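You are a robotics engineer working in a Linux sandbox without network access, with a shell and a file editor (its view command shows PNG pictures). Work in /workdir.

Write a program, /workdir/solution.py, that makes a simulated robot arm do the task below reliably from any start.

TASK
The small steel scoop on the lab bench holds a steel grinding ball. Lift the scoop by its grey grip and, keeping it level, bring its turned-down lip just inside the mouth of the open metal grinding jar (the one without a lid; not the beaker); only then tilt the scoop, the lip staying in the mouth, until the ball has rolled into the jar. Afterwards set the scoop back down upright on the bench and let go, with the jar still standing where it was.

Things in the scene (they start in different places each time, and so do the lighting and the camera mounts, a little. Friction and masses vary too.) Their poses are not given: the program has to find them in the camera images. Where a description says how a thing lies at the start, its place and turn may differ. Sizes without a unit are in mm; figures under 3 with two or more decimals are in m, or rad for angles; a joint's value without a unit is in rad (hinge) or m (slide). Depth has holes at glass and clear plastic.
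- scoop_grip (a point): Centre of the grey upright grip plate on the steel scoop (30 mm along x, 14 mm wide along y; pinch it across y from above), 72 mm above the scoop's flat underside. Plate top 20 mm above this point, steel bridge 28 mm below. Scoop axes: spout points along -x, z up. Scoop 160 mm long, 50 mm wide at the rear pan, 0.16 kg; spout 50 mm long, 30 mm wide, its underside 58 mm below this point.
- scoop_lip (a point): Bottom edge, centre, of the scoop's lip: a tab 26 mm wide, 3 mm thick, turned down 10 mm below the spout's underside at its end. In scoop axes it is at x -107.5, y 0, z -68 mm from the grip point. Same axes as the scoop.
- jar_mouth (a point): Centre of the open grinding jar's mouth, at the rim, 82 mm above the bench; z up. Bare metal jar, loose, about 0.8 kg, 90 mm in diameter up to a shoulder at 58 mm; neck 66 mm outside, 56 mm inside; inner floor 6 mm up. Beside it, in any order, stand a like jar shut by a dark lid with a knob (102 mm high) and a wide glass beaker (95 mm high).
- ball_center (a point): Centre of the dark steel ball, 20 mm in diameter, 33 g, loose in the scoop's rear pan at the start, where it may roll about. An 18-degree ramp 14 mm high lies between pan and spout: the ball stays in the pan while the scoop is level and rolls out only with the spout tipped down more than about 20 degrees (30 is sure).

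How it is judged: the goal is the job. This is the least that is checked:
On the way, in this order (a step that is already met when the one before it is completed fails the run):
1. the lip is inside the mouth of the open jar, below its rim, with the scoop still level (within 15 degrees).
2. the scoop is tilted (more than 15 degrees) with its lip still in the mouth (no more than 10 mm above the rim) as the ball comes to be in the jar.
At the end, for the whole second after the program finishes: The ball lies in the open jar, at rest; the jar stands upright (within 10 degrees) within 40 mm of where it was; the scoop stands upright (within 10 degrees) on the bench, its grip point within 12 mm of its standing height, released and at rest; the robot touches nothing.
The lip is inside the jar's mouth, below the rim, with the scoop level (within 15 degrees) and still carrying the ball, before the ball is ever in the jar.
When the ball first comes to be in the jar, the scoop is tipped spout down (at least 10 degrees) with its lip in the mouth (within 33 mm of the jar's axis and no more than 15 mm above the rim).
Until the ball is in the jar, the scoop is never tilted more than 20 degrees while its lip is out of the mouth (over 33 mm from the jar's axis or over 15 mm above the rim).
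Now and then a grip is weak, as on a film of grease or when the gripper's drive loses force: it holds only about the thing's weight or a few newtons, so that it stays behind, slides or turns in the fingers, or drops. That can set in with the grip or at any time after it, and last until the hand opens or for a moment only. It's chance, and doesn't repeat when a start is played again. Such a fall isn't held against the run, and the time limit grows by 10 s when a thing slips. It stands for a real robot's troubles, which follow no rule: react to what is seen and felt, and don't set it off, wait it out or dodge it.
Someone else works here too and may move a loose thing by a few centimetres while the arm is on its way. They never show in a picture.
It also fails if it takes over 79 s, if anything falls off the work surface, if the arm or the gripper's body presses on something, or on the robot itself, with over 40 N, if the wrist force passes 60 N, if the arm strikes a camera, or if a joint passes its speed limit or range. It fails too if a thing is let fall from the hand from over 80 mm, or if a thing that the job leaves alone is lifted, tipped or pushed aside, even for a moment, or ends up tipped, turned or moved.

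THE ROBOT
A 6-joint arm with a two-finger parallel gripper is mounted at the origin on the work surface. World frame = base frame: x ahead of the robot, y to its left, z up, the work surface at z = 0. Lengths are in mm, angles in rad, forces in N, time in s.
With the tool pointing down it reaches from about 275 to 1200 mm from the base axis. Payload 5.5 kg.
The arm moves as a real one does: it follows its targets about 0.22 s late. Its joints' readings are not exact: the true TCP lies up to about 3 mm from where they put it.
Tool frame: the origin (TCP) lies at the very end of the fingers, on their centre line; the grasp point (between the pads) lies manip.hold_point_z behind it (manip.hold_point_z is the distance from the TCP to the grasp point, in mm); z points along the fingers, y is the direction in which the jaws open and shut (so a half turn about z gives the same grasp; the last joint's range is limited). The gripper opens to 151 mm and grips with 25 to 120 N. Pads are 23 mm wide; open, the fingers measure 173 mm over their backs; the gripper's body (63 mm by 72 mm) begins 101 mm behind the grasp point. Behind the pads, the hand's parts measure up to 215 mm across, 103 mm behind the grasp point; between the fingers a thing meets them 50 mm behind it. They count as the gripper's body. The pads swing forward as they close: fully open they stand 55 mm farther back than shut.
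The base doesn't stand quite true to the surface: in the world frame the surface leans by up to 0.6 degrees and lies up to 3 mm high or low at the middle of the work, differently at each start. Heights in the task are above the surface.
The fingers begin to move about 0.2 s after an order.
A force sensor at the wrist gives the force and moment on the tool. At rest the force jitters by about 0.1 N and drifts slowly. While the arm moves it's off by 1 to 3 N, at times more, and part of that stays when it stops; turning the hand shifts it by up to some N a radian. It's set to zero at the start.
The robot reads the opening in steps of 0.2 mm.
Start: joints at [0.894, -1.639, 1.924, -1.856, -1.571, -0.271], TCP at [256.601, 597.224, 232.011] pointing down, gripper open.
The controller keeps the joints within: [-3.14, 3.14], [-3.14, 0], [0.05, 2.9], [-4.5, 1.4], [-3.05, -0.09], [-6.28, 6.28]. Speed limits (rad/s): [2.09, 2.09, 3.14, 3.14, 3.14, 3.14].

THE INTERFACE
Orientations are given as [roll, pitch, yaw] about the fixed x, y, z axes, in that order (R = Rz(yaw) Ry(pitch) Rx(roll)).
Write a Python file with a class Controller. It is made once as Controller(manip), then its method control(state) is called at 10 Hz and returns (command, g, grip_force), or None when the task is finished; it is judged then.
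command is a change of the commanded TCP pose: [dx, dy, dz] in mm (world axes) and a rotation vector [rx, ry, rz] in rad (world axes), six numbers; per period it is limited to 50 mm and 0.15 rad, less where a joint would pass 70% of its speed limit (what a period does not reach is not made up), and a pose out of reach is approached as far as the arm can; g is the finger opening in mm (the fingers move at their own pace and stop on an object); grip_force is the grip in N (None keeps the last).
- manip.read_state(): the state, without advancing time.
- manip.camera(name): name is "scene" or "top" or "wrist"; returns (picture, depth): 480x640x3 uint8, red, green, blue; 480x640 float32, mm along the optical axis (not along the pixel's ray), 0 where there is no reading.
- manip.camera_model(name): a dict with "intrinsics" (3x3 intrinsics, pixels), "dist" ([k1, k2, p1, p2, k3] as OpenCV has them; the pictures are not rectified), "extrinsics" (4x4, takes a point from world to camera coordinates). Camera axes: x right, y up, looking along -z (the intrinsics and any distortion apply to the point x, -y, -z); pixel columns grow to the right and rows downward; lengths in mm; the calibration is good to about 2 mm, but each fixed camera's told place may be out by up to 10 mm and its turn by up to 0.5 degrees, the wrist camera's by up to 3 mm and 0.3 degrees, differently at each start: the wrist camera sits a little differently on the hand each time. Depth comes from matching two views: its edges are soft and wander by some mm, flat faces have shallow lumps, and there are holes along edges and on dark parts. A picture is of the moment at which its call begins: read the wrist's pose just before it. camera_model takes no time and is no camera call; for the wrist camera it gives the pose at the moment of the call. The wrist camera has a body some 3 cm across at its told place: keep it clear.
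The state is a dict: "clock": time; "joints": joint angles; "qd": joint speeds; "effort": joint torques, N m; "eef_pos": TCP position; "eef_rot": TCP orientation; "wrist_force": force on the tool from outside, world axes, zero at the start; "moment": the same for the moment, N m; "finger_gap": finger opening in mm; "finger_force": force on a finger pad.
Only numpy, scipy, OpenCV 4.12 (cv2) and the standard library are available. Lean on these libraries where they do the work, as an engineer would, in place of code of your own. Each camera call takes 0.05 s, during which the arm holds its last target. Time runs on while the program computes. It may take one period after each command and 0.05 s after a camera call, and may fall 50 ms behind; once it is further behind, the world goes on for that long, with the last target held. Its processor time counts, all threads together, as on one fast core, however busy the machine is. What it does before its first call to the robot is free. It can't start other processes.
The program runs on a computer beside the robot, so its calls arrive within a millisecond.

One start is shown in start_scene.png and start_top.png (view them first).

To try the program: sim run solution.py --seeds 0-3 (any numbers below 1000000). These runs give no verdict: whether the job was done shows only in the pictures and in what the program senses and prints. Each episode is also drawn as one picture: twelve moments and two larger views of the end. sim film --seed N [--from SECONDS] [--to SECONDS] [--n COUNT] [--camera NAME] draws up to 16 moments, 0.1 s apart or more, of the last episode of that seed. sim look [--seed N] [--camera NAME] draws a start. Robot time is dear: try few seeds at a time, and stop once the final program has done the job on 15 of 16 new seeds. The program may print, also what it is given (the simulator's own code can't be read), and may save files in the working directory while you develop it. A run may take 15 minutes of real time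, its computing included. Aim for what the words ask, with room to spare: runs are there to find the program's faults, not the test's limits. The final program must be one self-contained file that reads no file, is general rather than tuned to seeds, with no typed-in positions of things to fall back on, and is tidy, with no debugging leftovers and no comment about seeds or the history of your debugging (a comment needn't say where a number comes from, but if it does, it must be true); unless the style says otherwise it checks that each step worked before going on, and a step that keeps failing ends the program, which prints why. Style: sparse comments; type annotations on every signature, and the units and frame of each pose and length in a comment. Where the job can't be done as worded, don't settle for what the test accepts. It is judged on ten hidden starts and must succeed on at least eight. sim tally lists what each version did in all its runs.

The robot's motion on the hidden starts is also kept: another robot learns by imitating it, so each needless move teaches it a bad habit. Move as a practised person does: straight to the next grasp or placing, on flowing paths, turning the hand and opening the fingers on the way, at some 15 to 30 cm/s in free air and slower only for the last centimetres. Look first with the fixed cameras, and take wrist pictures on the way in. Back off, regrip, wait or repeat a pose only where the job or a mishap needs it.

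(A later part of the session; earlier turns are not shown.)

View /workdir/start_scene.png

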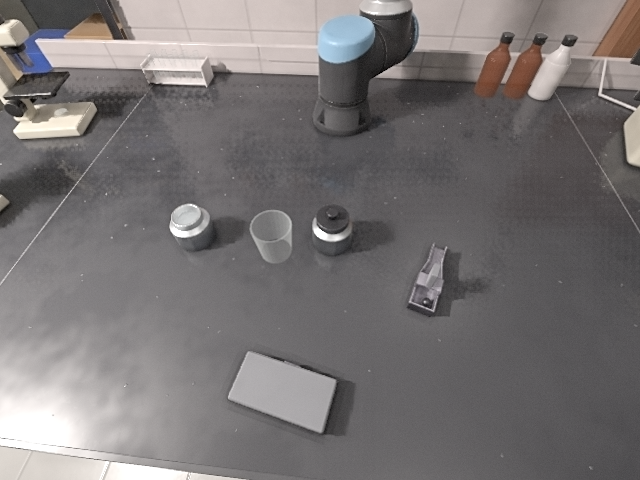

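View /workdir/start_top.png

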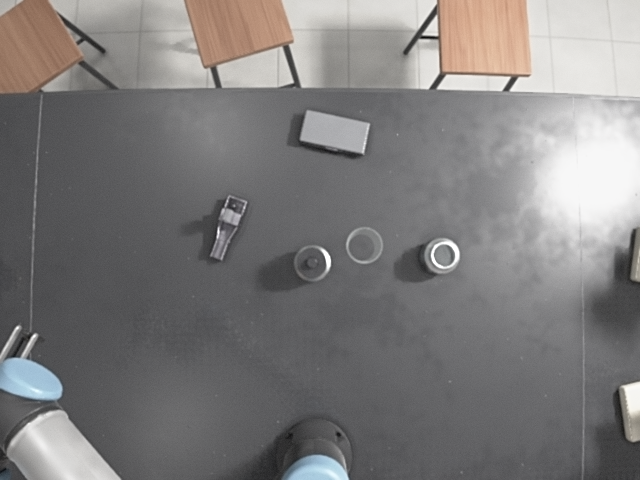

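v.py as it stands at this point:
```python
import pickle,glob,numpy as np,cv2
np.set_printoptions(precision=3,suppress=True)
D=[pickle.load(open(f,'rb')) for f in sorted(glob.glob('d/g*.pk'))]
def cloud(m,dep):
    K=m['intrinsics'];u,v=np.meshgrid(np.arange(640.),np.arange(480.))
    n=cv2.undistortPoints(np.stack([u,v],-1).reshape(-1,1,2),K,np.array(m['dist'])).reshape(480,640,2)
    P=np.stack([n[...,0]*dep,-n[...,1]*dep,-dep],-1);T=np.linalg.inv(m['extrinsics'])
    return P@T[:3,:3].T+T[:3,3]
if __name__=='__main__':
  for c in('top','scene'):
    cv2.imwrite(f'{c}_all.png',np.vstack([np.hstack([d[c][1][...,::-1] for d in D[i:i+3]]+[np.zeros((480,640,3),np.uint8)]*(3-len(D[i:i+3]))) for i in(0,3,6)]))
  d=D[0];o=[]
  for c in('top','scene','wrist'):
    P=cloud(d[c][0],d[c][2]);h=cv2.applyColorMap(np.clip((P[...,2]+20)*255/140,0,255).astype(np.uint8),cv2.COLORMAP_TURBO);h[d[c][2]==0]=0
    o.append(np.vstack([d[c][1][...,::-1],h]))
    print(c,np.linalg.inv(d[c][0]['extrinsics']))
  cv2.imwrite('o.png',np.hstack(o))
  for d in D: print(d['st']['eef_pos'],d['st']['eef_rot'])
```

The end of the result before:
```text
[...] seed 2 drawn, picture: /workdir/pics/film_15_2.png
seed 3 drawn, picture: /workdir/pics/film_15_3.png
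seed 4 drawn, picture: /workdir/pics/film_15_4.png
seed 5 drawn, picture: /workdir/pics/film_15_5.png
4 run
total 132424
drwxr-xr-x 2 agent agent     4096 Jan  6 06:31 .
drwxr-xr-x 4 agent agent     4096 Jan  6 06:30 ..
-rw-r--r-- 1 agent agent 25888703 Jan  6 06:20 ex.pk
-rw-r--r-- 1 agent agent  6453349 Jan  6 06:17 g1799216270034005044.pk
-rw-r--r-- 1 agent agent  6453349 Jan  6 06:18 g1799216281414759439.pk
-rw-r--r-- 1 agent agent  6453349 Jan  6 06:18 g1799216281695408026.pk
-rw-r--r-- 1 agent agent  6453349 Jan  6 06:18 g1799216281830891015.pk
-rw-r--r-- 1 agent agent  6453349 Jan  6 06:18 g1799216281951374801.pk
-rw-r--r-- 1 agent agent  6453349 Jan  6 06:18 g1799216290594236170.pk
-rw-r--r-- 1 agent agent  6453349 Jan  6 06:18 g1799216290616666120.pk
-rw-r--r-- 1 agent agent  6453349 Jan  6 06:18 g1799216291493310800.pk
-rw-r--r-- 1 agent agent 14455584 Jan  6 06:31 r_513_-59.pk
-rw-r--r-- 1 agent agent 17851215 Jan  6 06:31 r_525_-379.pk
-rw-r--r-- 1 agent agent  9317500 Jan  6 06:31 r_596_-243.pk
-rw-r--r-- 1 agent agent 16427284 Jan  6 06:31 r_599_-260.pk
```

```bash
cd /workdir; cat > lg.py <<'E'
from v import *
import sys, solution as S
def fk(q):
    d=[180.7,0,0,174.15,119.85,116.55];a=[0,-612.7,-571.55,0,0,0];al=[np.pi/2,0,0,np.pi/2,-np.pi/2,0];T=np.diag([-1.,-1,1,1]);o=[]
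    for i in range(6):
        c,s,ca,sa=np.cos(q[i]),np.sin(q[i]),np.cos(al[i]),np.sin(al[i])
        T=T@np.array([[c,-s*ca,s*sa,a[i]*c],[s,c*ca,-c*sa,a[i]*s],[0,sa,ca,d[i]],[0,0,0,1]]);o.append(T)
    return o
if __name__=='__main__':
  log,pics=pickle.load(open(sys.argv[1],'rb'));t0,t1=map(float,sys.argv[2:4])
  eye=np.linalg.inv(pics[0][2]['extrinsics'])[:3,3]
  np.set_printoptions(precision=1,linewidth=220)
  print(eye,[t[:3,3] for t in fk(log[0]['st']['joints'])])
  for l in log:
    st=l['st']
    if t0<=st['clock']<=t1:
        h=S.to_coords(l['hold']);h[3:]*=57.3;f=fk(st['joints'])
        print('%.2f'%st['clock'],l['ph'][:14],'%3d'%(l['cpu']*1e3),st['eef_pos'],'g%.1f f%.0f'%(st['finger_gap'],st['finger_force']),st['wrist_force'],'H',h,'lip',S.apply(l['scoop'],S.LIP)-l['jar'],'t%.0f'%(57.3*S.tilt_of(l['scoop'])),l['jar'],'cam %.0f'%min(np.linalg.norm(t[:3,3]-eye) for t in f))
E
python3 lg.py d/r_596_-243.pk 2 9;python3 lg.py d/r_599_-260.pk 0 19; python3 -c "
from v import *
for d in D: print(np.linalg.inv(d['scene'][0]['extrinsics'])[:3,3])"
```

```text
[929.7  48.3 610.1] [array([  0. ,   0. , 180.7]), array([-26. , -32.4, 792. ]), array([317.4, 395.1, 631. ]), array([181.7, 504.2, 631. ]), array([256.7, 597.6, 631. ]), array([256.7, 597.6, 514.5])]
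2.00 pick_up/reach_  62 [456.3 336.  158.3] g49.9 f0 [-1.6  1.1  0.2] H [0. 0. 0. 0. 0. 0.] lip [-212.4  549.9  -70.6] t1 [ 596.5 -243.4   73.8] cam 467
2.15 pick_up/reach_  75 [471.5 317.9 140.9] g49.9 f0 [ 0.3 -0.8 -0.4] H [0. 0. 0. 0. 0. 0.] lip [-211.9  550.2  -70.3] t1 [ 596.5 -243.4   73.8] cam 449
2.30 pick_up/reach_  63 [480.8 308.5 125. ] g49.9 f0 [ 0.9 -0.3  1.3] H [0. 0. 0. 0. 0. 0.] lip [-211.8  550.3  -70.4] t1 [ 596.5 -243.4   73.8] cam 438
2.45 pick_up/reach_   2 [485.2 304.9 103. ] g49.9 f0 [-0.2 -0.1 -0.4] H [0. 0. 0. 0. 0. 0.] lip [-211.8  550.3  -70.4] t1 [ 596.5 -243.4   73.8] cam 435
2.55 pick_up/reach_   2 [486.5 304.   89. ] g49.9 f0 [-0.4 -0.2  0. ] H [0. 0. 0. 0. 0. 0.] lip [-211.8  550.3  -70.4] t1 [ 596.5 -243.4   73.8] cam 436
2.65 pick_up/reach_   3 [487.1 303.6  77. ] g49.9 f0 [-0.   0.3 -0.9] H [0. 0. 0. 0. 0. 0.] lip [-211.8  550.3  -70.4] t1 [ 596.5 -243.4   73.8] cam 438
2.75 pick_up/reach_   3 [487.3 303.4  68.2] g49.9 f0 [-0.   0.6 -1. ] H [0. 0. 0. 0. 0. 0.] lip [-211.8  550.3  -70.4] t1 [ 596.5 -243.4   73.8] cam 440
2.85 pick_up/reach_   3 [487.4 303.3  61.9] g49.9 f0 [-0.4  0.4 -0.6] H [0. 0. 0. 0. 0. 0.] lip [-211.8  550.3  -70.4] t1 [ 596.5 -243.4   73.8] cam 441
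2.95 pick_up   1 [487.5 303.3  58.2] g49.9 f0 [-0.2 -0.  -0.2] H [0. 0. 0. 0. 0. 0.] lip [-211.8  550.3  -70.4] t1 [ 596.5 -243.4   73.8] cam 443
3.05 pick_up  52 [487.5 303.3  56. ] g49.9 f0 [-0.1 -0.2 -0.1] H [0. 0. 0. 0. 0. 0.] lip [-216.5  548.   -71.6] t1 [ 601.2 -241.    75. ] cam 443
3.20 pick_up  10 [487.6 303.3  54.4] g43.6 f0 [-0.1  0.1 -0. ] H [0. 0. 0. 0. 0. 0.] lip [-216.5  548.   -71.6] t1 [ 601.2 -241.    75. ] cam 444
3.30 pick_up   1 [487.6 303.3  54. ] g27.6 f0 [ 0. -0.  0.] H [0. 0. 0. 0. 0. 0.] lip [-216.5  548.   -71.6] t1 [ 601.2 -241.    75. ] cam 444
3.40 bring_to_jar/f 119 [487.6 303.4  53.9] g12.5 f48 [-3.3  3.9 23.3] H [-0.2 -0.8 -0.2  0.   0.1 -0.1] lip [-216.4  547.5  -71.1] t1 [ 601.2 -241.    75. ] cam 444
3.60 bring_to_jar/f  39 [487.7 303.4  54.4] g11.5 f69 [ 0.   0.1 -2.6] H [-0.8 -1.1 -0.1  0.  -0.  -0.1] lip [-217.1  547.2  -71.1] t1 [ 601.2 -241.    75. ] cam 444
3.75 bring_to_jar/f  58 [488.1 302.3  59.9] g12.7 f41 [-1.1  1.1 -1.5] H [-0.3 -1.   0.   0.3  0.1 -0.2] lip [-216.3  546.5  -65.4] t1 [ 601.2 -241.    75. ] cam 442
3.90 bring_to_jar/f  64 [494.4 295.4  65.9] g12.7 f40 [-1.5  1.9 -1.1] H [-0.2 -0.9  0.   0.2  0.  -0.2] lip [-209.9  539.5  -59.7] t0 [ 601.2 -241.    75. ] cam 436
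4.05 bring_to_jar/f  70 [508.  279.5  68.5] g12.7 f40 [-0.2  1.1 -2.4] H [-0.1 -1.1  0.   0.2 -0.  -0.3] lip [-196.   523.5  -57.2] t0 [ 601.2 -241.    75. ] cam 422
4.20 bring_to_jar/f  82 [528.4 255.2  69.3] g12.7 f40 [-1.2  1.4 -1.5] H [-0.1 -0.9  0.   0.1 -0.1 -0.3] lip [-175.6  499.2  -56.6] t0 [ 601.2 -241.    75. ] cam 393
4.35 bring_to_jar/f  64 [551.3 226.7  69.5] g12.7 f40 [-1.2  1.1 -2.4] H [-0.2 -0.9 -0.3  0.4 -1.  -0. ] lip [-151.7  470.3  -58.4] t1 [ 601.2 -241.    75. ] cam 362
4.50 bring_to_jar/f  70 [574.1 196.5  69.8] g12.7 f40 [-1.6  1.6 -0.9] H [-0.4 -0.9 -1.1  0.5 -3.6 -0.1] lip [-126.   440.1  -63.4] t4 [ 601.2 -241.    75. ] cam 330
4.65 bring_to_jar/f  74 [594.8 166.5  72.8] g12.7 f40 [-0.7  0.3 -2.1] H [ 0.  -0.  -2.3 -0.1 -6.9  0.3] lip [-100.7  409.6  -67. ] t7 [ 601.2 -241.    75. ] cam 299
4.80 recover  68 [613.8 136.3  82.3] g12.7 f40 [-0.3  1.6 -2.6] H [ 0.8 -0.5 -2.7  0.2 -8.1  0.2] lip [-80.3 379.4 -58.2] t7 [ 601.2 -241.    75. ] cam 264
4.95 recover  44 [630.8 106.   94.9] g12.7 f40 [ 1.4 -1.7 -1.7] H [ 0.8 -0.5 -2.7  0.2 -8.1  0.2] lip [-80.3 379.4 -58.2] t7 [ 601.2 -241.    75. ] cam 228
5.10 recover  45 [638.   91.4 101. ] g12.7 f39 [ 1.  -1.1 -2.3] H [ 0.8 -0.5 -2.7  0.2 -8.1  0.2] lip [-80.3 379.4 -58.2] t7 [ 601.2 -241.    75. ] cam 212
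5.25 recover  49 [639.8  86.9 102.9] g12.7 f39 [ 0.1  0.1 -1.7] H [ 0.8 -0.5 -2.7  0.2 -8.1  0.2] lip [-80.3 379.4 -58.2] t7 [ 601.2 -241.    75. ] cam 207
5.40 recover  45 [640.3  85.7 103.5] g12.7 f39 [-0.3  0.4 -1.8] H [ 0.8 -0.5 -2.7  0.2 -8.1  0.2] lip [-80.3 379.4 -58.2] t7 [ 601.2 -241.    75. ] cam 206
5.55 recover  37 [640.5  85.4 103.6] g12.7 f39 [-0.3  0.2 -1.9] H [ 0.8 -0.5 -2.7  0.2 -8.1  0.2] lip [-80.3 379.4 -58.2] t7 [ 601.2 -241.    75. ] cam 206
5.70 recover  40 [640.5  85.3 103.7] g12.7 f39 [-0.2  0.2 -1.8] H [ 0.8 -0.5 -2.7  0.2 -8.1  0.2] lip [-80.3 379.4 -58.2] t7 [ 601.2 -241.    75. ] cam 206
5.85 recover  38 [640.5  85.3 103.7] g12.7 f39 [-0.3  0.1 -1.8] H [ 0.8 -0.5 -2.7  0.2 -8.1  0.2] lip [-80.3 379.4 -58.2] t7 [ 601.2 -241.    75. ] cam 206
6.00 recover  41 [640.5  85.3 103.7] g12.7 f39 [-0.2  0.3 -1.8] H [ 0.8 -0.5 -2.7  0.2 -8.1  0.2] lip [-80.3 379.4 -58.2] t7 [ 601.2 -241.    75. ] cam 206
6.15 recover  46 [640.5  85.3 103.7] g12.7 f39 [-0.3  0.3 -1.8] H [ 0.8 -0.5 -2.7  0.2 -8.1  0.2] lip [-80.3 379.4 -58.2] t7 [ 601.2 -241.    75. ] cam 206
6.30   38 [640.5  85.3 103.7] g12.7 f39 [-0.2  0.3 -1.9] H [ 0.8 -0.5 -2.7  0.2 -8.1  0.2] lip [-80.3 379.4 -58.2] t7 [ 601.2 -241.    75. ] cam 206
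[975.8  43.7 608.6] [array([  0. ,   0. , 180.7]), array([-26. , -32.4, 792. ]), array([317.4, 395.1, 631. ]), array([181.7, 504.2, 631. ]), array([256.7, 597.6, 631. ]), array([256.7, 597.6, 514.5])]
0.00 pick_up/reach_  69 [256.6 597.2 232. ] g150.7 f0 [0. 0. 0.] H [0. 0. 0. 0. 0. 0.] lip [-161.7  514.   -77.2] t1 [ 599.6 -260.1   93. ] cam 747
0.15 pick_up/reach_   2 [256.7 597.1 232. ] g150.7 f0 [-0.   0.2  0.3] H [0. 0. 0. 0. 0. 0.] lip [-161.7  514.   -77.2] t1 [ 599.6 -260.1   93. ] cam 746
0.25 pick_up/reach_   3 [258.  595.6 231.8] g150.7 f0 [-0.5  0.4  0.5] H [0. 0. 0. 0. 0. 0.] lip [-161.7  514.   -77.2] t1 [ 599.6 -260.1   93. ] cam 745
0.35 pick_up/reach_   2 [261.3 591.6 231.1] g140.7 f0 [-0.7  0.7  0.1] H [0. 0. 0. 0. 0. 0.] lip [-161.7  514.   -77.2] t1 [ 599.6 -260.1   93. ] cam 741
0.45 pick_up/reach_   2 [267.2 584.3 230. ] g126.9 f0 [-0.8  1.6  0.2] H [0. 0. 0. 0. 0. 0.] lip [-161.7  514.   -77.2] t1 [ 599.6 -260.1   93. ] cam 734
0.55 pick_up/reach_   3 [276.1 573.6 228.4] g109.6 f0 [-1.4  0.9 -0.7] H [0. 0. 0. 0. 0. 0.] lip [-161.7  514.   -77.2] t1 [ 599.6 -260.1   93. ] cam 724
0.65 pick_up/reach_   2 [287.9 559.4 226.2] g89.5 f0 [-0.4  0.3  0.1] H [0. 0. 0. 0. 0. 0.] lip [-161.7  514.   -77.2] t1 [ 599.6 -260.1   93. ] cam 711
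0.75 pick_up/reach_   2 [302.  542.1 223.5] g72.6 f0 [-1.3  1.  -0.3] H [0. 0. 0. 0. 0. 0.] lip [-161.7  514.   -77.2] t1 [ 599.6 -260.1   93. ] cam 696
0.85 pick_up/reach_   2 [317.4 523.  220.5] g56.4 f0 [-0.1  1.1 -0.4] H [0. 0. 0. 0. 0. 0.] lip [-161.7  514.   -77.2] t1 [ 599.6 -260.1   93. ] cam 679
0.95 pick_up/reach_   2 [333.4 503.  217.3] g49.9 f0 [ 0.4 -0.1 -1.5] H [0. 0. 0. 0. 0. 0.] lip [-161.7  514.   -77.2] t1 [ 599.6 -260.1   93. ] cam 662
1.05 pick_up/reach_   2 [349.6 482.7 214.1] g49.9 f0 [0.5 1.2 0.6] H [0. 0. 0. 0. 0. 0.] lip [-161.7  514.   -77.2] t1 [ 599.6 -260.1   93. ] cam 645
1.15 pick_up/reach_   2 [365.8 462.2 210.8] g49.9 f0 [0.1 0.3 0.8] H [0. 0. 0. 0. 0. 0.] lip [-161.7  514.   -77.2] t1 [ 599.6 -260.1   93. ] cam 629
1.25 pick_up/reach_   2 [382.  441.6 207.5] g49.9 f0 [ 0.6 -0.  -0.4] H [0. 0. 0. 0. 0. 0.] lip [-161.7  514.   -77.2] t1 [ 599.6 -260.1   93. ] cam 611
1.35 pick_up/reach_   3 [398.2 420.9 204.2] g49.9 f0 [ 1.1 -0.2 -0.7] H [0. 0. 0. 0. 0. 0.] lip [-161.7  514.   -77.2] t1 [ 599.6 -260.1   93. ] cam 593
1.45 pick_up/reach_   3 [414.4 400.1 201.1] g49.9 f0 [ 1.8 -0.  -0.8] H [0. 0. 0. 0. 0. 0.] lip [-161.7  514.   -77.2] t1 [ 599.6 -260.1   93. ] cam 575
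1.55 pick_up/reach_   3 [430.5 379.3 198. ] g49.9 f0 [ 0.3 -0.8 -0.8] H [0. 0. 0. 0. 0. 0.] lip [-161.7  514.   -77.2] t1 [ 599.6 -260.1   93. ] cam 555
1.65 pick_up/reach_ 102 [446.8 358.3 194.8] g49.9 f0 [-0.4 -1.   0.7] H [0. 0. 0. 0. 0. 0.] lip [-161.7  514.   -77.2] t1 [ 599.6 -260.1   93. ] cam 535
1.80 pick_up/reach_  92 [469.7 328.3 189.4] g49.9 f0 [0.3 0.5 0.6] H [0. 0. 0. 0. 0. 0.] lip [-161.7  514.   -77.2] t1 [ 599.6 -260.1   93. ] cam 496
1.95 pick_up/reach_  97 [494.4 296.7 178.5] g49.9 f0 [0.1 0.1 1.3] H [0. 0. 0. 0. 0. 0.] lip [-156.2  516.9  -87.8] t1 [ 599.6 -260.1   93. ] cam 456
2.10 pick_up/reach_  72 [516.8 267.9 164.3] g49.9 f0 [ 0.6 -0.9  1.4] H [0. 0. 0. 0. 0. 0.] lip [-154.9  516.4  -88. ] t1 [ 599.6 -260.1   93. ] cam 421
2.25 pick_up/reach_  49 [532.7 249.4 144.8] g49.9 f0 [ 0.8 -1.3  1.7] H [0. 0. 0. 0. 0. 0.] lip [-154.7  516.8  -88.2] t1 [ 599.6 -260.1   93. ] cam 398
2.40 pick_up/reach_   2 [541.3 240.4 115.3] g49.9 f0 [ 1.4 -0.8 -1.6] H [0. 0. 0. 0. 0. 0.] lip [-154.7  516.8  -88.2] t1 [ 599.6 -260.1   93. ] cam 390
2.50 pick_up/reach_   2 [543.9 237.9  97.7] g49.9 f0 [ 1.2 -1.  -1. ] H [0. 0. 0. 0. 0. 0.] lip [-154.7  516.8  -88.2] t1 [ 599.6 -260.1   93. ] cam 392
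2.60 pick_up/reach_   2 [545.2 236.8  83.3] g49.9 f0 [ 0.5 -0.4 -0.8] H [0. 0. 0. 0. 0. 0.] lip [-154.7  516.8  -88.2] t1 [ 599.6 -260.1   93. ] cam 395
2.70 pick_up/reach_   3 [545.6 236.3  72.6] g49.9 f0 [ 0.9 -0.3 -0.9] H [0. 0. 0. 0. 0. 0.] lip [-154.7  516.8  -88.2] t1 [ 599.6 -260.1   93. ] cam 398
2.80 pick_up/reach_   2 [545.9 236.2  65.1] g49.9 f0 [ 0.3 -0.2 -0.5] H [0. 0. 0. 0. 0. 0.] lip [-154.7  516.8  -88.2] t1 [ 599.6 -260.1   93. ] cam 401
2.90 pick_up   1 [546.  236.1  60. ] g49.9 f0 [ 0.7  0.2 -0.1] H [0. 0. 0. 0. 0. 0.] lip [-154.7  516.8  -88.2] t1 [ 599.6 -260.1   93. ] cam 403
3.00 pick_up  55 [546.  236.1  57. ] g49.9 f0 [ 0.6  0.1 -0.5] H [0. 0. 0. 0. 0. 0.] lip [-155.2  516.4  -77.1] t1 [ 600.2 -259.7   81.9] cam 404
3.15 pick_up  13 [546.1 236.1  55.2] g43.6 f0 [ 0.6  0.1 -0.1] H [0. 0. 0. 0. 0. 0.] lip [-155.2  516.4  -77.1] t1 [ 600.2 -259.7   81.9] cam 405
3.25 pick_up   1 [546.1 236.   54.8] g27.6 f0 [ 0.7  0.2 -0.2] H [0. 0. 0. 0. 0. 0.] lip [-155.2  516.4  -77.1] t1 [ 600.2 -259.7   81.9] cam 405
3.35 bring_to_jar/f 112 [546.2 236.1  54.8] g12.5 f47 [-5.5 -3.6 25.6] H [-1.7 -1.1 -0.4  0.1  0.1  0.2] lip [-156.8  515.5  -76.8] t1 [ 600.2 -259.7   81.9] cam 405
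3.55 bring_to_jar/f  63 [546.4 236.1  55.3] g11.5 f70 [ 1.1  0.1 -2.9] H [-1.7 -0.6 -0.4 -0.5 -0.1  0.2] lip [-156.8  515.1  -77. ] t1 [ 600.2 -259.7   81.9] cam 405
3.70 bring_to_jar/f  70 [546.1 235.6  61.2] g11.5 f70 [ 0.2  0.6 -2.4] H [-1.3 -0.9 -0.5 -0.3  0.1  0.4] lip [-156.8  514.3  -71.2] t1 [ 600.2 -259.7   81.9] cam 403
3.85 bring_to_jar/f  71 [548.7 231.9  70. ] g11.5 f70 [-0.6  1.4 -1.3] H [-0.2 -1.1 -0.8 -0.4  0.1 -0.1] lip [-152.8  511.4  -62.9] t1 [ 600.2 -259.7   81.9] cam 396
4.00 bring_to_jar/f  86 [558.1 219.4  74.8] g11.5 f70 [-0.9  0.7 -2.3] H [-1.2 -1.5 -0.6  0.2  0.  -0.4] lip [-144.   500.   -58.3] t0 [ 600.2 -259.7   81.9] cam 381
4.15 bring_to_jar/f  54 [574.4 197.4  76.4] g11.5 f70 [-1.   0.2 -2.2] H [-1.1 -1.1 -0.6  0.1  0.1 -0.1] lip [-127.8  477.7  -56.6] t0 [ 600.2 -259.7   81.9] cam 359
4.30 bring_to_jar/f  71 [594.9 169.3  76.9] g11.5 f70 [ 0.6  0.7 -3.7] H [-1.2 -1.2 -0.6  0.1  0.1 -0.1] lip [-107.3  449.2  -56.2] t0 [ 600.2 -259.7   81.9] cam 332
4.45 bring_to_jar/f  70 [616.  138.2  77.2] g11.5 f70 [ 0.   0.1 -2.3] H [-1.6 -1.7 -0.5  0.4 -0.  -0.1] lip [-86.6 417.9 -55.9] t1 [ 600.2 -259.7   81.9] cam 306
4.60 bring_to_jar/f  60 [636.  105.8  78.6] g11.5 f70 [ 0.4  0.7 -3.7] H [-1.4 -1.4 -0.7  0.3  0.2  0.1] lip [-66.7 385.4 -54.4] t0 [ 600.2 -259.7   81.9] cam 282
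4.75 bring_to_jar/f  62 [654.   73.2  86.3] g11.5 f70 [ 1.5 -0.1 -2.2] H [-1.1 -0.7 -0.7 -0.4  0.1  0.1] lip [-48.3 352.4 -46.9] t1 [ 600.2 -259.7   81.9] cam 259
4.90 bring_to_jar/f  62 [669.7  40.3  98.1] g11.5 f70 [ 1.2  1.3 -1.7] H [-1.4 -1.5 -0.5  0.3 -0.  -0.1] lip [-32.7 319.8 -35.1] t0 [ 600.2 -259.7   81.9] cam 241
5.05 bring_to_jar/f  76 [683.1   5.7 106.7] g11.5 f70 [ 0.9  2.  -2.3] H [-1.2 -2.  -0.6  0.3  0.  -0.5] lip [-19.  285.7 -26.6] t0 [ 600.2 -259.7   81.9] cam 232
5.20 bring_to_jar/f  66 [694.2 -30.7 110.4] g11.5 f70 [ 0.6  0.7 -2.8] H [-0.9 -1.4 -0.7  0.2  0.1 -0.1] lip [ -7.9 249.1 -22.7] t0 [ 600.2 -259.7   81.9] cam 233
5.35 bring_to_jar/f  81 [702.6 -67.7 112. ] g11.5 f70 [-0.2  0.5 -3.4] H [-1.  -1.5 -0.6  0.3  0.1 -0. ] lip [  0.4 211.7 -21. ] t0 [ 600.2 -259.7   81.9] cam 243
5.50 bring_to_jar/f  94 [ 708.5 -104.7  118.7] g11.5 f70 [ 0.8  0.7 -3.1] H [-1.2 -1.8 -0.6  0.1  0.  -0.3] lip [  1.7 175.9 -14.6] t0 [ 604.6 -261.1   82.1] cam 258
5.65 bring_to_jar/f  83 [ 712.3 -141.   130.1] g11.5 f70 [ 0.8  1.  -2.1] H [-1.2 -1.5 -0.6  0.2  0.1 -0.1] lip [  5.4 139.4  -3.2] t0 [ 604.7 -260.8   82.1] cam 276
5.80 bring_to_jar/f  74 [ 716.  -175.1  141.7] g11.5 f70 [ 1.2  1.1 -0.4] H [-0.2 -1.8 -0.7  0.5  0.1  0.2] lip [  9.6 104.7   8.4] t0 [ 605.1 -261.    82. ] cam 297
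5.95 bring_to_jar/f  77 [ 718.4 -211.   147.6] g11.5 f70 [ 0.5 -0.4 -2.3] H [-0.3 -1.8 -0.8  0.4  0.1  0.1] lip [11.7 69.  14.2] t0 [ 605.2 -261.1   82.1] cam 324
6.10 bring_to_jar/f  69 [ 718.9 -242.3  149.4] g11.5 f70 [ 0.5 -0.2 -1.8] H [-1.4 -1.8 -0.6  0.5  0.1 -0.1] lip [11.2 38.8 16.1] t0 [ 605.4 -261.3   82.1] cam 350
6.25 bring_to_jar/f  79 [ 718.8 -264.3  149.1] g11.5 f70 [ 0.2 -0.7 -1.2] H [-1.3 -1.5 -0.6  0.3  0.   0.2] lip [11.4 16.4 15.8] t0 [ 605.1 -261.2   82.1] cam 369
6.40 bring_to_jar/f  76 [ 718.9 -276.4  143.2] g11.5 f70 [ 0.9 -0.8 -1.9] H [-1.2 -1.6 -0.6  0.3  0.  -0.3] lip [11.3  4.5  9.9] t0 [ 605.5 -261.    82.1] cam 380
6.55 bring_to_jar/s   1 [ 718.9 -281.1  136.5] g11.5 f70 [ 1.  -0.3 -2. ] H [-1.2 -1.6 -0.6  0.3  0.  -0.3] lip [11.3  4.5  9.9] t0 [ 605.5 -261.    82.1] cam 384
6.65 bring_to_jar/s   1 [ 719.  -282.2  132.8] g11.5 f70 [ 0.7 -0.3 -2.2] H [-1.2 -1.6 -0.6  0.3  0.  -0.3] lip [11.3  4.5  9.9] t0 [ 605.5 -261.    82.1] cam 386
6.75 pour/follow 118 [ 719.1 -282.6  130.2] g11.5 f70 [ 0.6  0.  -2.2] H [-1.4 -1.6 -0.6  0.3  0.  -0.5] lip [11.2 -1.5 -3.9] t0 [ 605.7 -261.    82.1] cam 386
6.95 pour/follow  61 [ 719.1 -282.9  128.6] g11.5 f70 [ 1.6 -0.1 -2.3] H [-1.2 -1.6 -0.6  0.3  0.  -0.3] lip [11.4 -1.8 -4.9] t0 [ 605.7 -261.    82.1] cam 387
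7.10 pour/follow  41 [ 718.  -282.7  130.3] g11.5 f70 [ 1.7 -0.4 -2.8] H [-1.1 -1.2 -0.7 -0.   0.1 -0.3] lip [11.4 -2.2 -5.4] t1 [ 605.7 -261.    82.1] cam 391
7.25 pour/follow  62 [ 715.1 -282.3  135.2] g11.5 f70 [ 1.5 -0.1 -2.5] H [-1.2 -1.3 -0.6  0.1  0.  -0.2] lip [11.5 -2.5 -6. ] t4 [ 605.7 -261.    82.1] cam 396
7.40 pour/follow  43 [ 710.9 -281.5  141.5] g11.5 f70 [ 1.2 -0.2 -2.1] H [-1.7 -0.7 -0.6 -0.2  0.1  0. ] lip [10.8 -2.7 -6.5] t8 [ 605.7 -261.    82.1] cam 405
7.55 pour/follow  83 [ 705.8 -280.6  147.7] g11.5 f70 [ 1.3 -0.  -1.5] H [-1.9  1.  -0.4  0.3  0.   1.6] lip [10.5 -3.2 -7. ] t13 [ 605.7 -261.    82.1] cam 418
7.70 pour/follow  67 [ 700.3 -279.7  153.7] g11.5 f70 [ 1.8  0.2 -1.7] H [-2.4  0.4 -0.3  0.4 -0.1  1. ] lip [10.4 -2.4 -7.8] t17 [ 605.7 -261.    82.1] cam 435
7.85 pour/follow  56 [ 694.3 -279.1  159.4] g11.5 f70 [ 1.3 -0.2 -1.7] H [-2.1 -1.5 -0.4  0.4  0.1 -0.1] lip [10.9 -2.  -8.3] t21 [ 605.7 -261.    82.1] cam 455
8.00 pour/follow  53 [ 688.  -278.3  164.4] g11.5 f70 [-0.2  0.9 -1.8] H [-2.  -0.9 -0.4  0.1  0.   0.3] lip [11.1 -2.6 -8.8] t25 [ 605.7 -261.    82.1] cam 476
8.15 pour/follow  44 [ 683.4 -277.   167.9] g11.5 f70 [ 0.4 -0.5 -1.6] H [-1.1 -1.1 -0.5  0.1  0.1 -0.2] lip [11.9 -2.2 -8.6] t28 [ 605.7 -261.    82.1] cam 490
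8.30 pour/follow  47 [ 680.2 -275.9  170. ] g11.5 f70 [ 0.1  0.6 -1.4] H [-1.4 -2.3 -0.6  0.9  0.1 -0.2] lip [11.6 -2.2 -8.9] t30 [ 605.7 -261.    82.1] cam 501
8.45 pour   0 [ 678.5 -275.3  170.9] g11.5 f70 [ 0.1  0.  -1.7] H [-1.4 -2.3 -0.6  0.9  0.1 -0.2] lip [11.6 -2.2 -8.9] t30 [ 605.7 -261.    82.1] cam 506
8.55 set_down/follo 132 [ 678.  -275.   171.2] g11.5 f70 [ 0.3  0.1 -1.8] H [-1.2 -1.2 -0.6 -0.2  0.3 -0.2] lip [11.2 -2.4 -8.9] t32 [ 605.7 -261.    82.1] cam 507
8.75 set_down/follo  66 [ 677.6 -274.4  171.3] g11.5 f70 [-0.5  0.4 -2. ] H [-1.4 -1.6 -0.5  0.   0.2 -0.4] lip [11.  -2.3 -9.1] t32 [ 605.7 -261.    82.1] cam 507
8.90 set_down/follo  62 [ 680.1 -275.   170.3] g11.5 f70 [-1.   1.1 -1.6] H [-1.2 -1.4 -0.7  0.1  0.4 -0.3] lip [11.  -2.  -8.4] t30 [ 605.7 -261.    82.1] cam 499
9.05 set_down/follo  56 [ 686.5 -276.6  168.3] g11.5 f70 [-2.2  0.7 -0.8] H [-1.4 -1.7 -0.6  0.3  0.2 -0.3] lip [11.2 -2.3 -5.8] t26 [ 605.7 -261.    82.1] cam 478
9.20 set_down/follo  72 [ 696.4 -279.1  164.4] g11.5 f70 [-1.2  0.7 -0.4] H [-1.6 -1.6 -0.5  0.1  0.2  0. ] lip [11.2 -3.3 -1.3] t20 [ 605.7 -261.    82.1] cam 447
9.35 set_down/follo  44 [ 706.8 -281.3  158.8] g11.5 f70 [ 1.2  0.  -0.6] H [-1.4 -1.2 -0.5  0.1  0.1  0.3] lip [11.6 -3.7  4.4] t12 [ 605.7 -261.    82.1] cam 417
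9.50 set_down/follo  70 [ 714.4 -282.5  153.8] g11.5 f70 [ 0.5 -0.1 -2. ] H [-1.3 -1.8 -0.6 -0.2  0.2 -0.6] lip [12.4 -2.7  9.5] t6 [ 605.7 -261.    82.1] cam 398
9.65 set_down/follo  58 [ 725.4 -284.6  150.6] g11.5 f70 [-0.4 -0.3 -1.8] H [-1.1 -2.3 -0.7  0.3  0.3 -0.5] lip [19.6 -3.9 13.3] t2 [ 605.7 -261.    82.1] cam 389
9.80 set_down/follo  63 [ 746.3 -288.8  149.2] g11.5 f70 [ 0.6 -1.  -0.7] H [-1.4 -1.6 -0.6  0.2  0.1 -0.3] lip [38.9 -7.8 14.6] t1 [ 605.7 -261.    82.1] cam 376
9.95 set_down/follo  52 [ 769.6 -293.2  145.2] g11.5 f70 [ 1.  -0.9 -0.6] H [-1.1 -1.1 -0.6 -0.3  0.2 -0.2] lip [ 61.9 -12.9  11.5] t0 [ 605.7 -261.    82.1] cam 366
10.10 set_down/follo  51 [ 785.6 -296.3  134.1] g11.5 f70 [ 0.9  0.3 -0.4] H [-1.3 -1.2 -0.7  0.2  0.2  0.3] lip [ 77.5 -16.3   0.6] t0 [ 605.7 -261.    82.1] cam 361
10.25 set_down/follo  61 [ 792.  -297.6  111.9] g11.5 f70 [ 1.3  0.8 -1.9] H [-1.  -1.6 -0.7  0.1  0.3 -0.3] lip [ 84.2 -17.  -21.4] t0 [ 605.7 -261.    82.1] cam 364
10.40 set_down/follo  73 [ 793.6 -298.1   89.6] g11.5 f70 [ 0.3  0.6 -2.6] H [-1.  -1.2 -0.7 -0.4  0.2 -0.1] lip [ 85.8 -17.7 -43.7] t0 [ 605.7 -261.    82.1] cam 369
10.55 set_down/follo  46 [ 794.  -298.1   73.8] g11.5 f70 [ 0.3  0.1 -2.2] H [-1.1 -1.4 -0.7  0.   0.1  0. ] lip [ 86.2 -17.6 -59.7] t0 [ 605.7 -261.    82.1] cam 374
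10.70 set_down/follo  59 [ 794.1 -298.1   63.5] g11.5 f70 [ 0.7 -0.3 -2.2] H [-1.2 -1.5 -0.7 -0.1  0.2 -0.1] lip [ 86.1 -17.5 -69.8] t0 [ 605.7 -261.    82.1] cam 378
10.85 set_down/settl   1 [ 794.1 -298.1   57.3] g11.5 f70 [ 0.6  0.1 -2.2] H [-1.2 -1.5 -0.7 -0.1  0.2 -0.1] lip [ 86.1 -17.5 -69.8] t0 [ 605.7 -261.    82.1] cam 380
10.95 set_down/settl   1 [ 794.1 -298.1   55.2] g11.5 f70 [ 0.8  0.1 -1.8] H [-1.2 -1.5 -0.7 -0.1  0.2 -0.1] lip [ 86.1 -17.5 -69.8] t0 [ 605.7 -261.    82.1] cam 381
11.05 set_down/let_g   1 [ 794.2 -298.1   54.4] g11.5 f70 [ 0.6  0.2 -1.6] H [-1.2 -1.5 -0.7 -0.1  0.2 -0.1] lip [ 86.1 -17.5 -69.8] t0 [ 605.7 -261.    82.1] cam 381
11.15 set_down/let_g   1 [ 794.2 -298.1   54. ] g11.5 f70 [ 0.6 -0.  -1.7] H [-1.2 -1.5 -0.7 -0.1  0.2 -0.1] lip [ 86.1 -17.5 -69.8] t0 [ 605.7 -261.    82.1] cam 381
11.25 set_down/let_g   1 [ 794.2 -298.1   53.8] g11.5 f70 [ 0.7  0.  -1.7] H [-1.2 -1.5 -0.7 -0.1  0.2 -0.1] lip [ 86.1 -17.5 -69.8] t0 [ 605.7 -261.    82.1] cam 381
11.35 set_down/let_g   1 [ 794.3 -298.2   53.9] g25.9 f0 [ 0.5 -0.   0. ] H [-1.2 -1.5 -0.7 -0.1  0.2 -0.1] lip [ 86.1 -17.5 -69.8] t0 [ 605.7 -261.    82.1] cam 381
11.45 withdraw/follo   3 [ 794.4 -298.2   53.9] g41.9 f0 [0.6 0.2 0.2] H [-1.2 -1.5 -0.7 -0.1  0.2 -0.1] lip [ 86.1 -17.5 -69.8] t0 [ 605.7 -261.    82.1] cam 381
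11.55 withdraw/follo   2 [ 794.3 -298.2   54.1] g49.9 f0 [ 0.6  0.2 -0.5] H [-1.2 -1.5 -0.7 -0.1  0.2 -0.1] lip [ 86.1 -17.5 -69.8] t0 [ 605.7 -261.    82.1] cam 381
11.65 withdraw/follo   3 [ 794.2 -298.1   56.7] g49.9 f0 [ 0.9  0.1 -1.3] H [-1.2 -1.5 -0.7 -0.1  0.2 -0.1] lip [ 86.1 -17.5 -69.8] t0 [ 605.7 -261.    82.1] cam 380
11.75 withdraw/follo   2 [ 794.2 -298.    64.2] g49.9 f0 [ 0.9  0.5 -1.7] H [-1.2 -1.5 -0.7 -0.1  0.2 -0.1] lip [ 86.1 -17.5 -69.8] t0 [ 605.7 -261.    82.1] cam 378
11.85 withdraw/follo   2 [ 794.3 -298.1   77.2] g49.9 f0 [ 0.5 -0.6  0.1] H [-1.2 -1.5 -0.7 -0.1  0.2 -0.1] lip [ 86.1 -17.5 -69.8] t0 [ 605.7 -261.    82.1] cam 373
11.95 withdraw/follo   2 [ 794.7 -298.3   91.4] g49.9 f0 [ 0.5 -0.3  1.3] H [-1.2 -1.5 -0.7 -0.1  0.2 -0.1] lip [ 86.1 -17.5 -69.8] t0 [ 605.7 -261.    82.1] cam 369
12.05 withdraw/follo   2 [ 794.7 -298.3  103.4] g49.9 f0 [ 0.5 -0.5  0.4] H [-1.2 -1.5 -0.7 -0.1  0.2 -0.1] lip [ 86.1 -17.5 -69.8] t0 [ 605.7 -261.    82.1] cam 366
12.15 withdraw/follo   2 [ 794.7 -298.3  112.6] g49.9 f0 [ 0.4 -0.1  0.5] H [-1.2 -1.5 -0.7 -0.1  0.2 -0.1] lip [ 86.1 -17.5 -69.8] t0 [ 605.7 -261.    82.1] cam 364
12.25 withdraw/settl   1 [ 794.6 -298.2  119.3] g49.9 f0 [ 0.9  0.5 -0.1] H [-1.2 -1.5 -0.7 -0.1  0.2 -0.1] lip [ 86.1 -17.5 -69.8] t0 [ 605.7 -261.    82.1] cam 362
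12.35  139 [ 794.6 -298.2  124. ] g49.9 f0 [ 1.  -0.   0.6] H [-1.2 -1.5 -0.7 -0.1  0.2 -0.1] lip [ 86.8 -17.6 -79. ] t1 [ 605.7 -261.    82.1] cam 361
[959.681  19.615 621.772]
[929.735  48.306 610.075]
[943.054  51.471 612.389]
[975.77   43.742 608.561]
[950.536  45.328 612.044]
[973.766  41.52  613.427]
[967.016  53.32  622.867]
[930.876  28.005 595.26 ]
```

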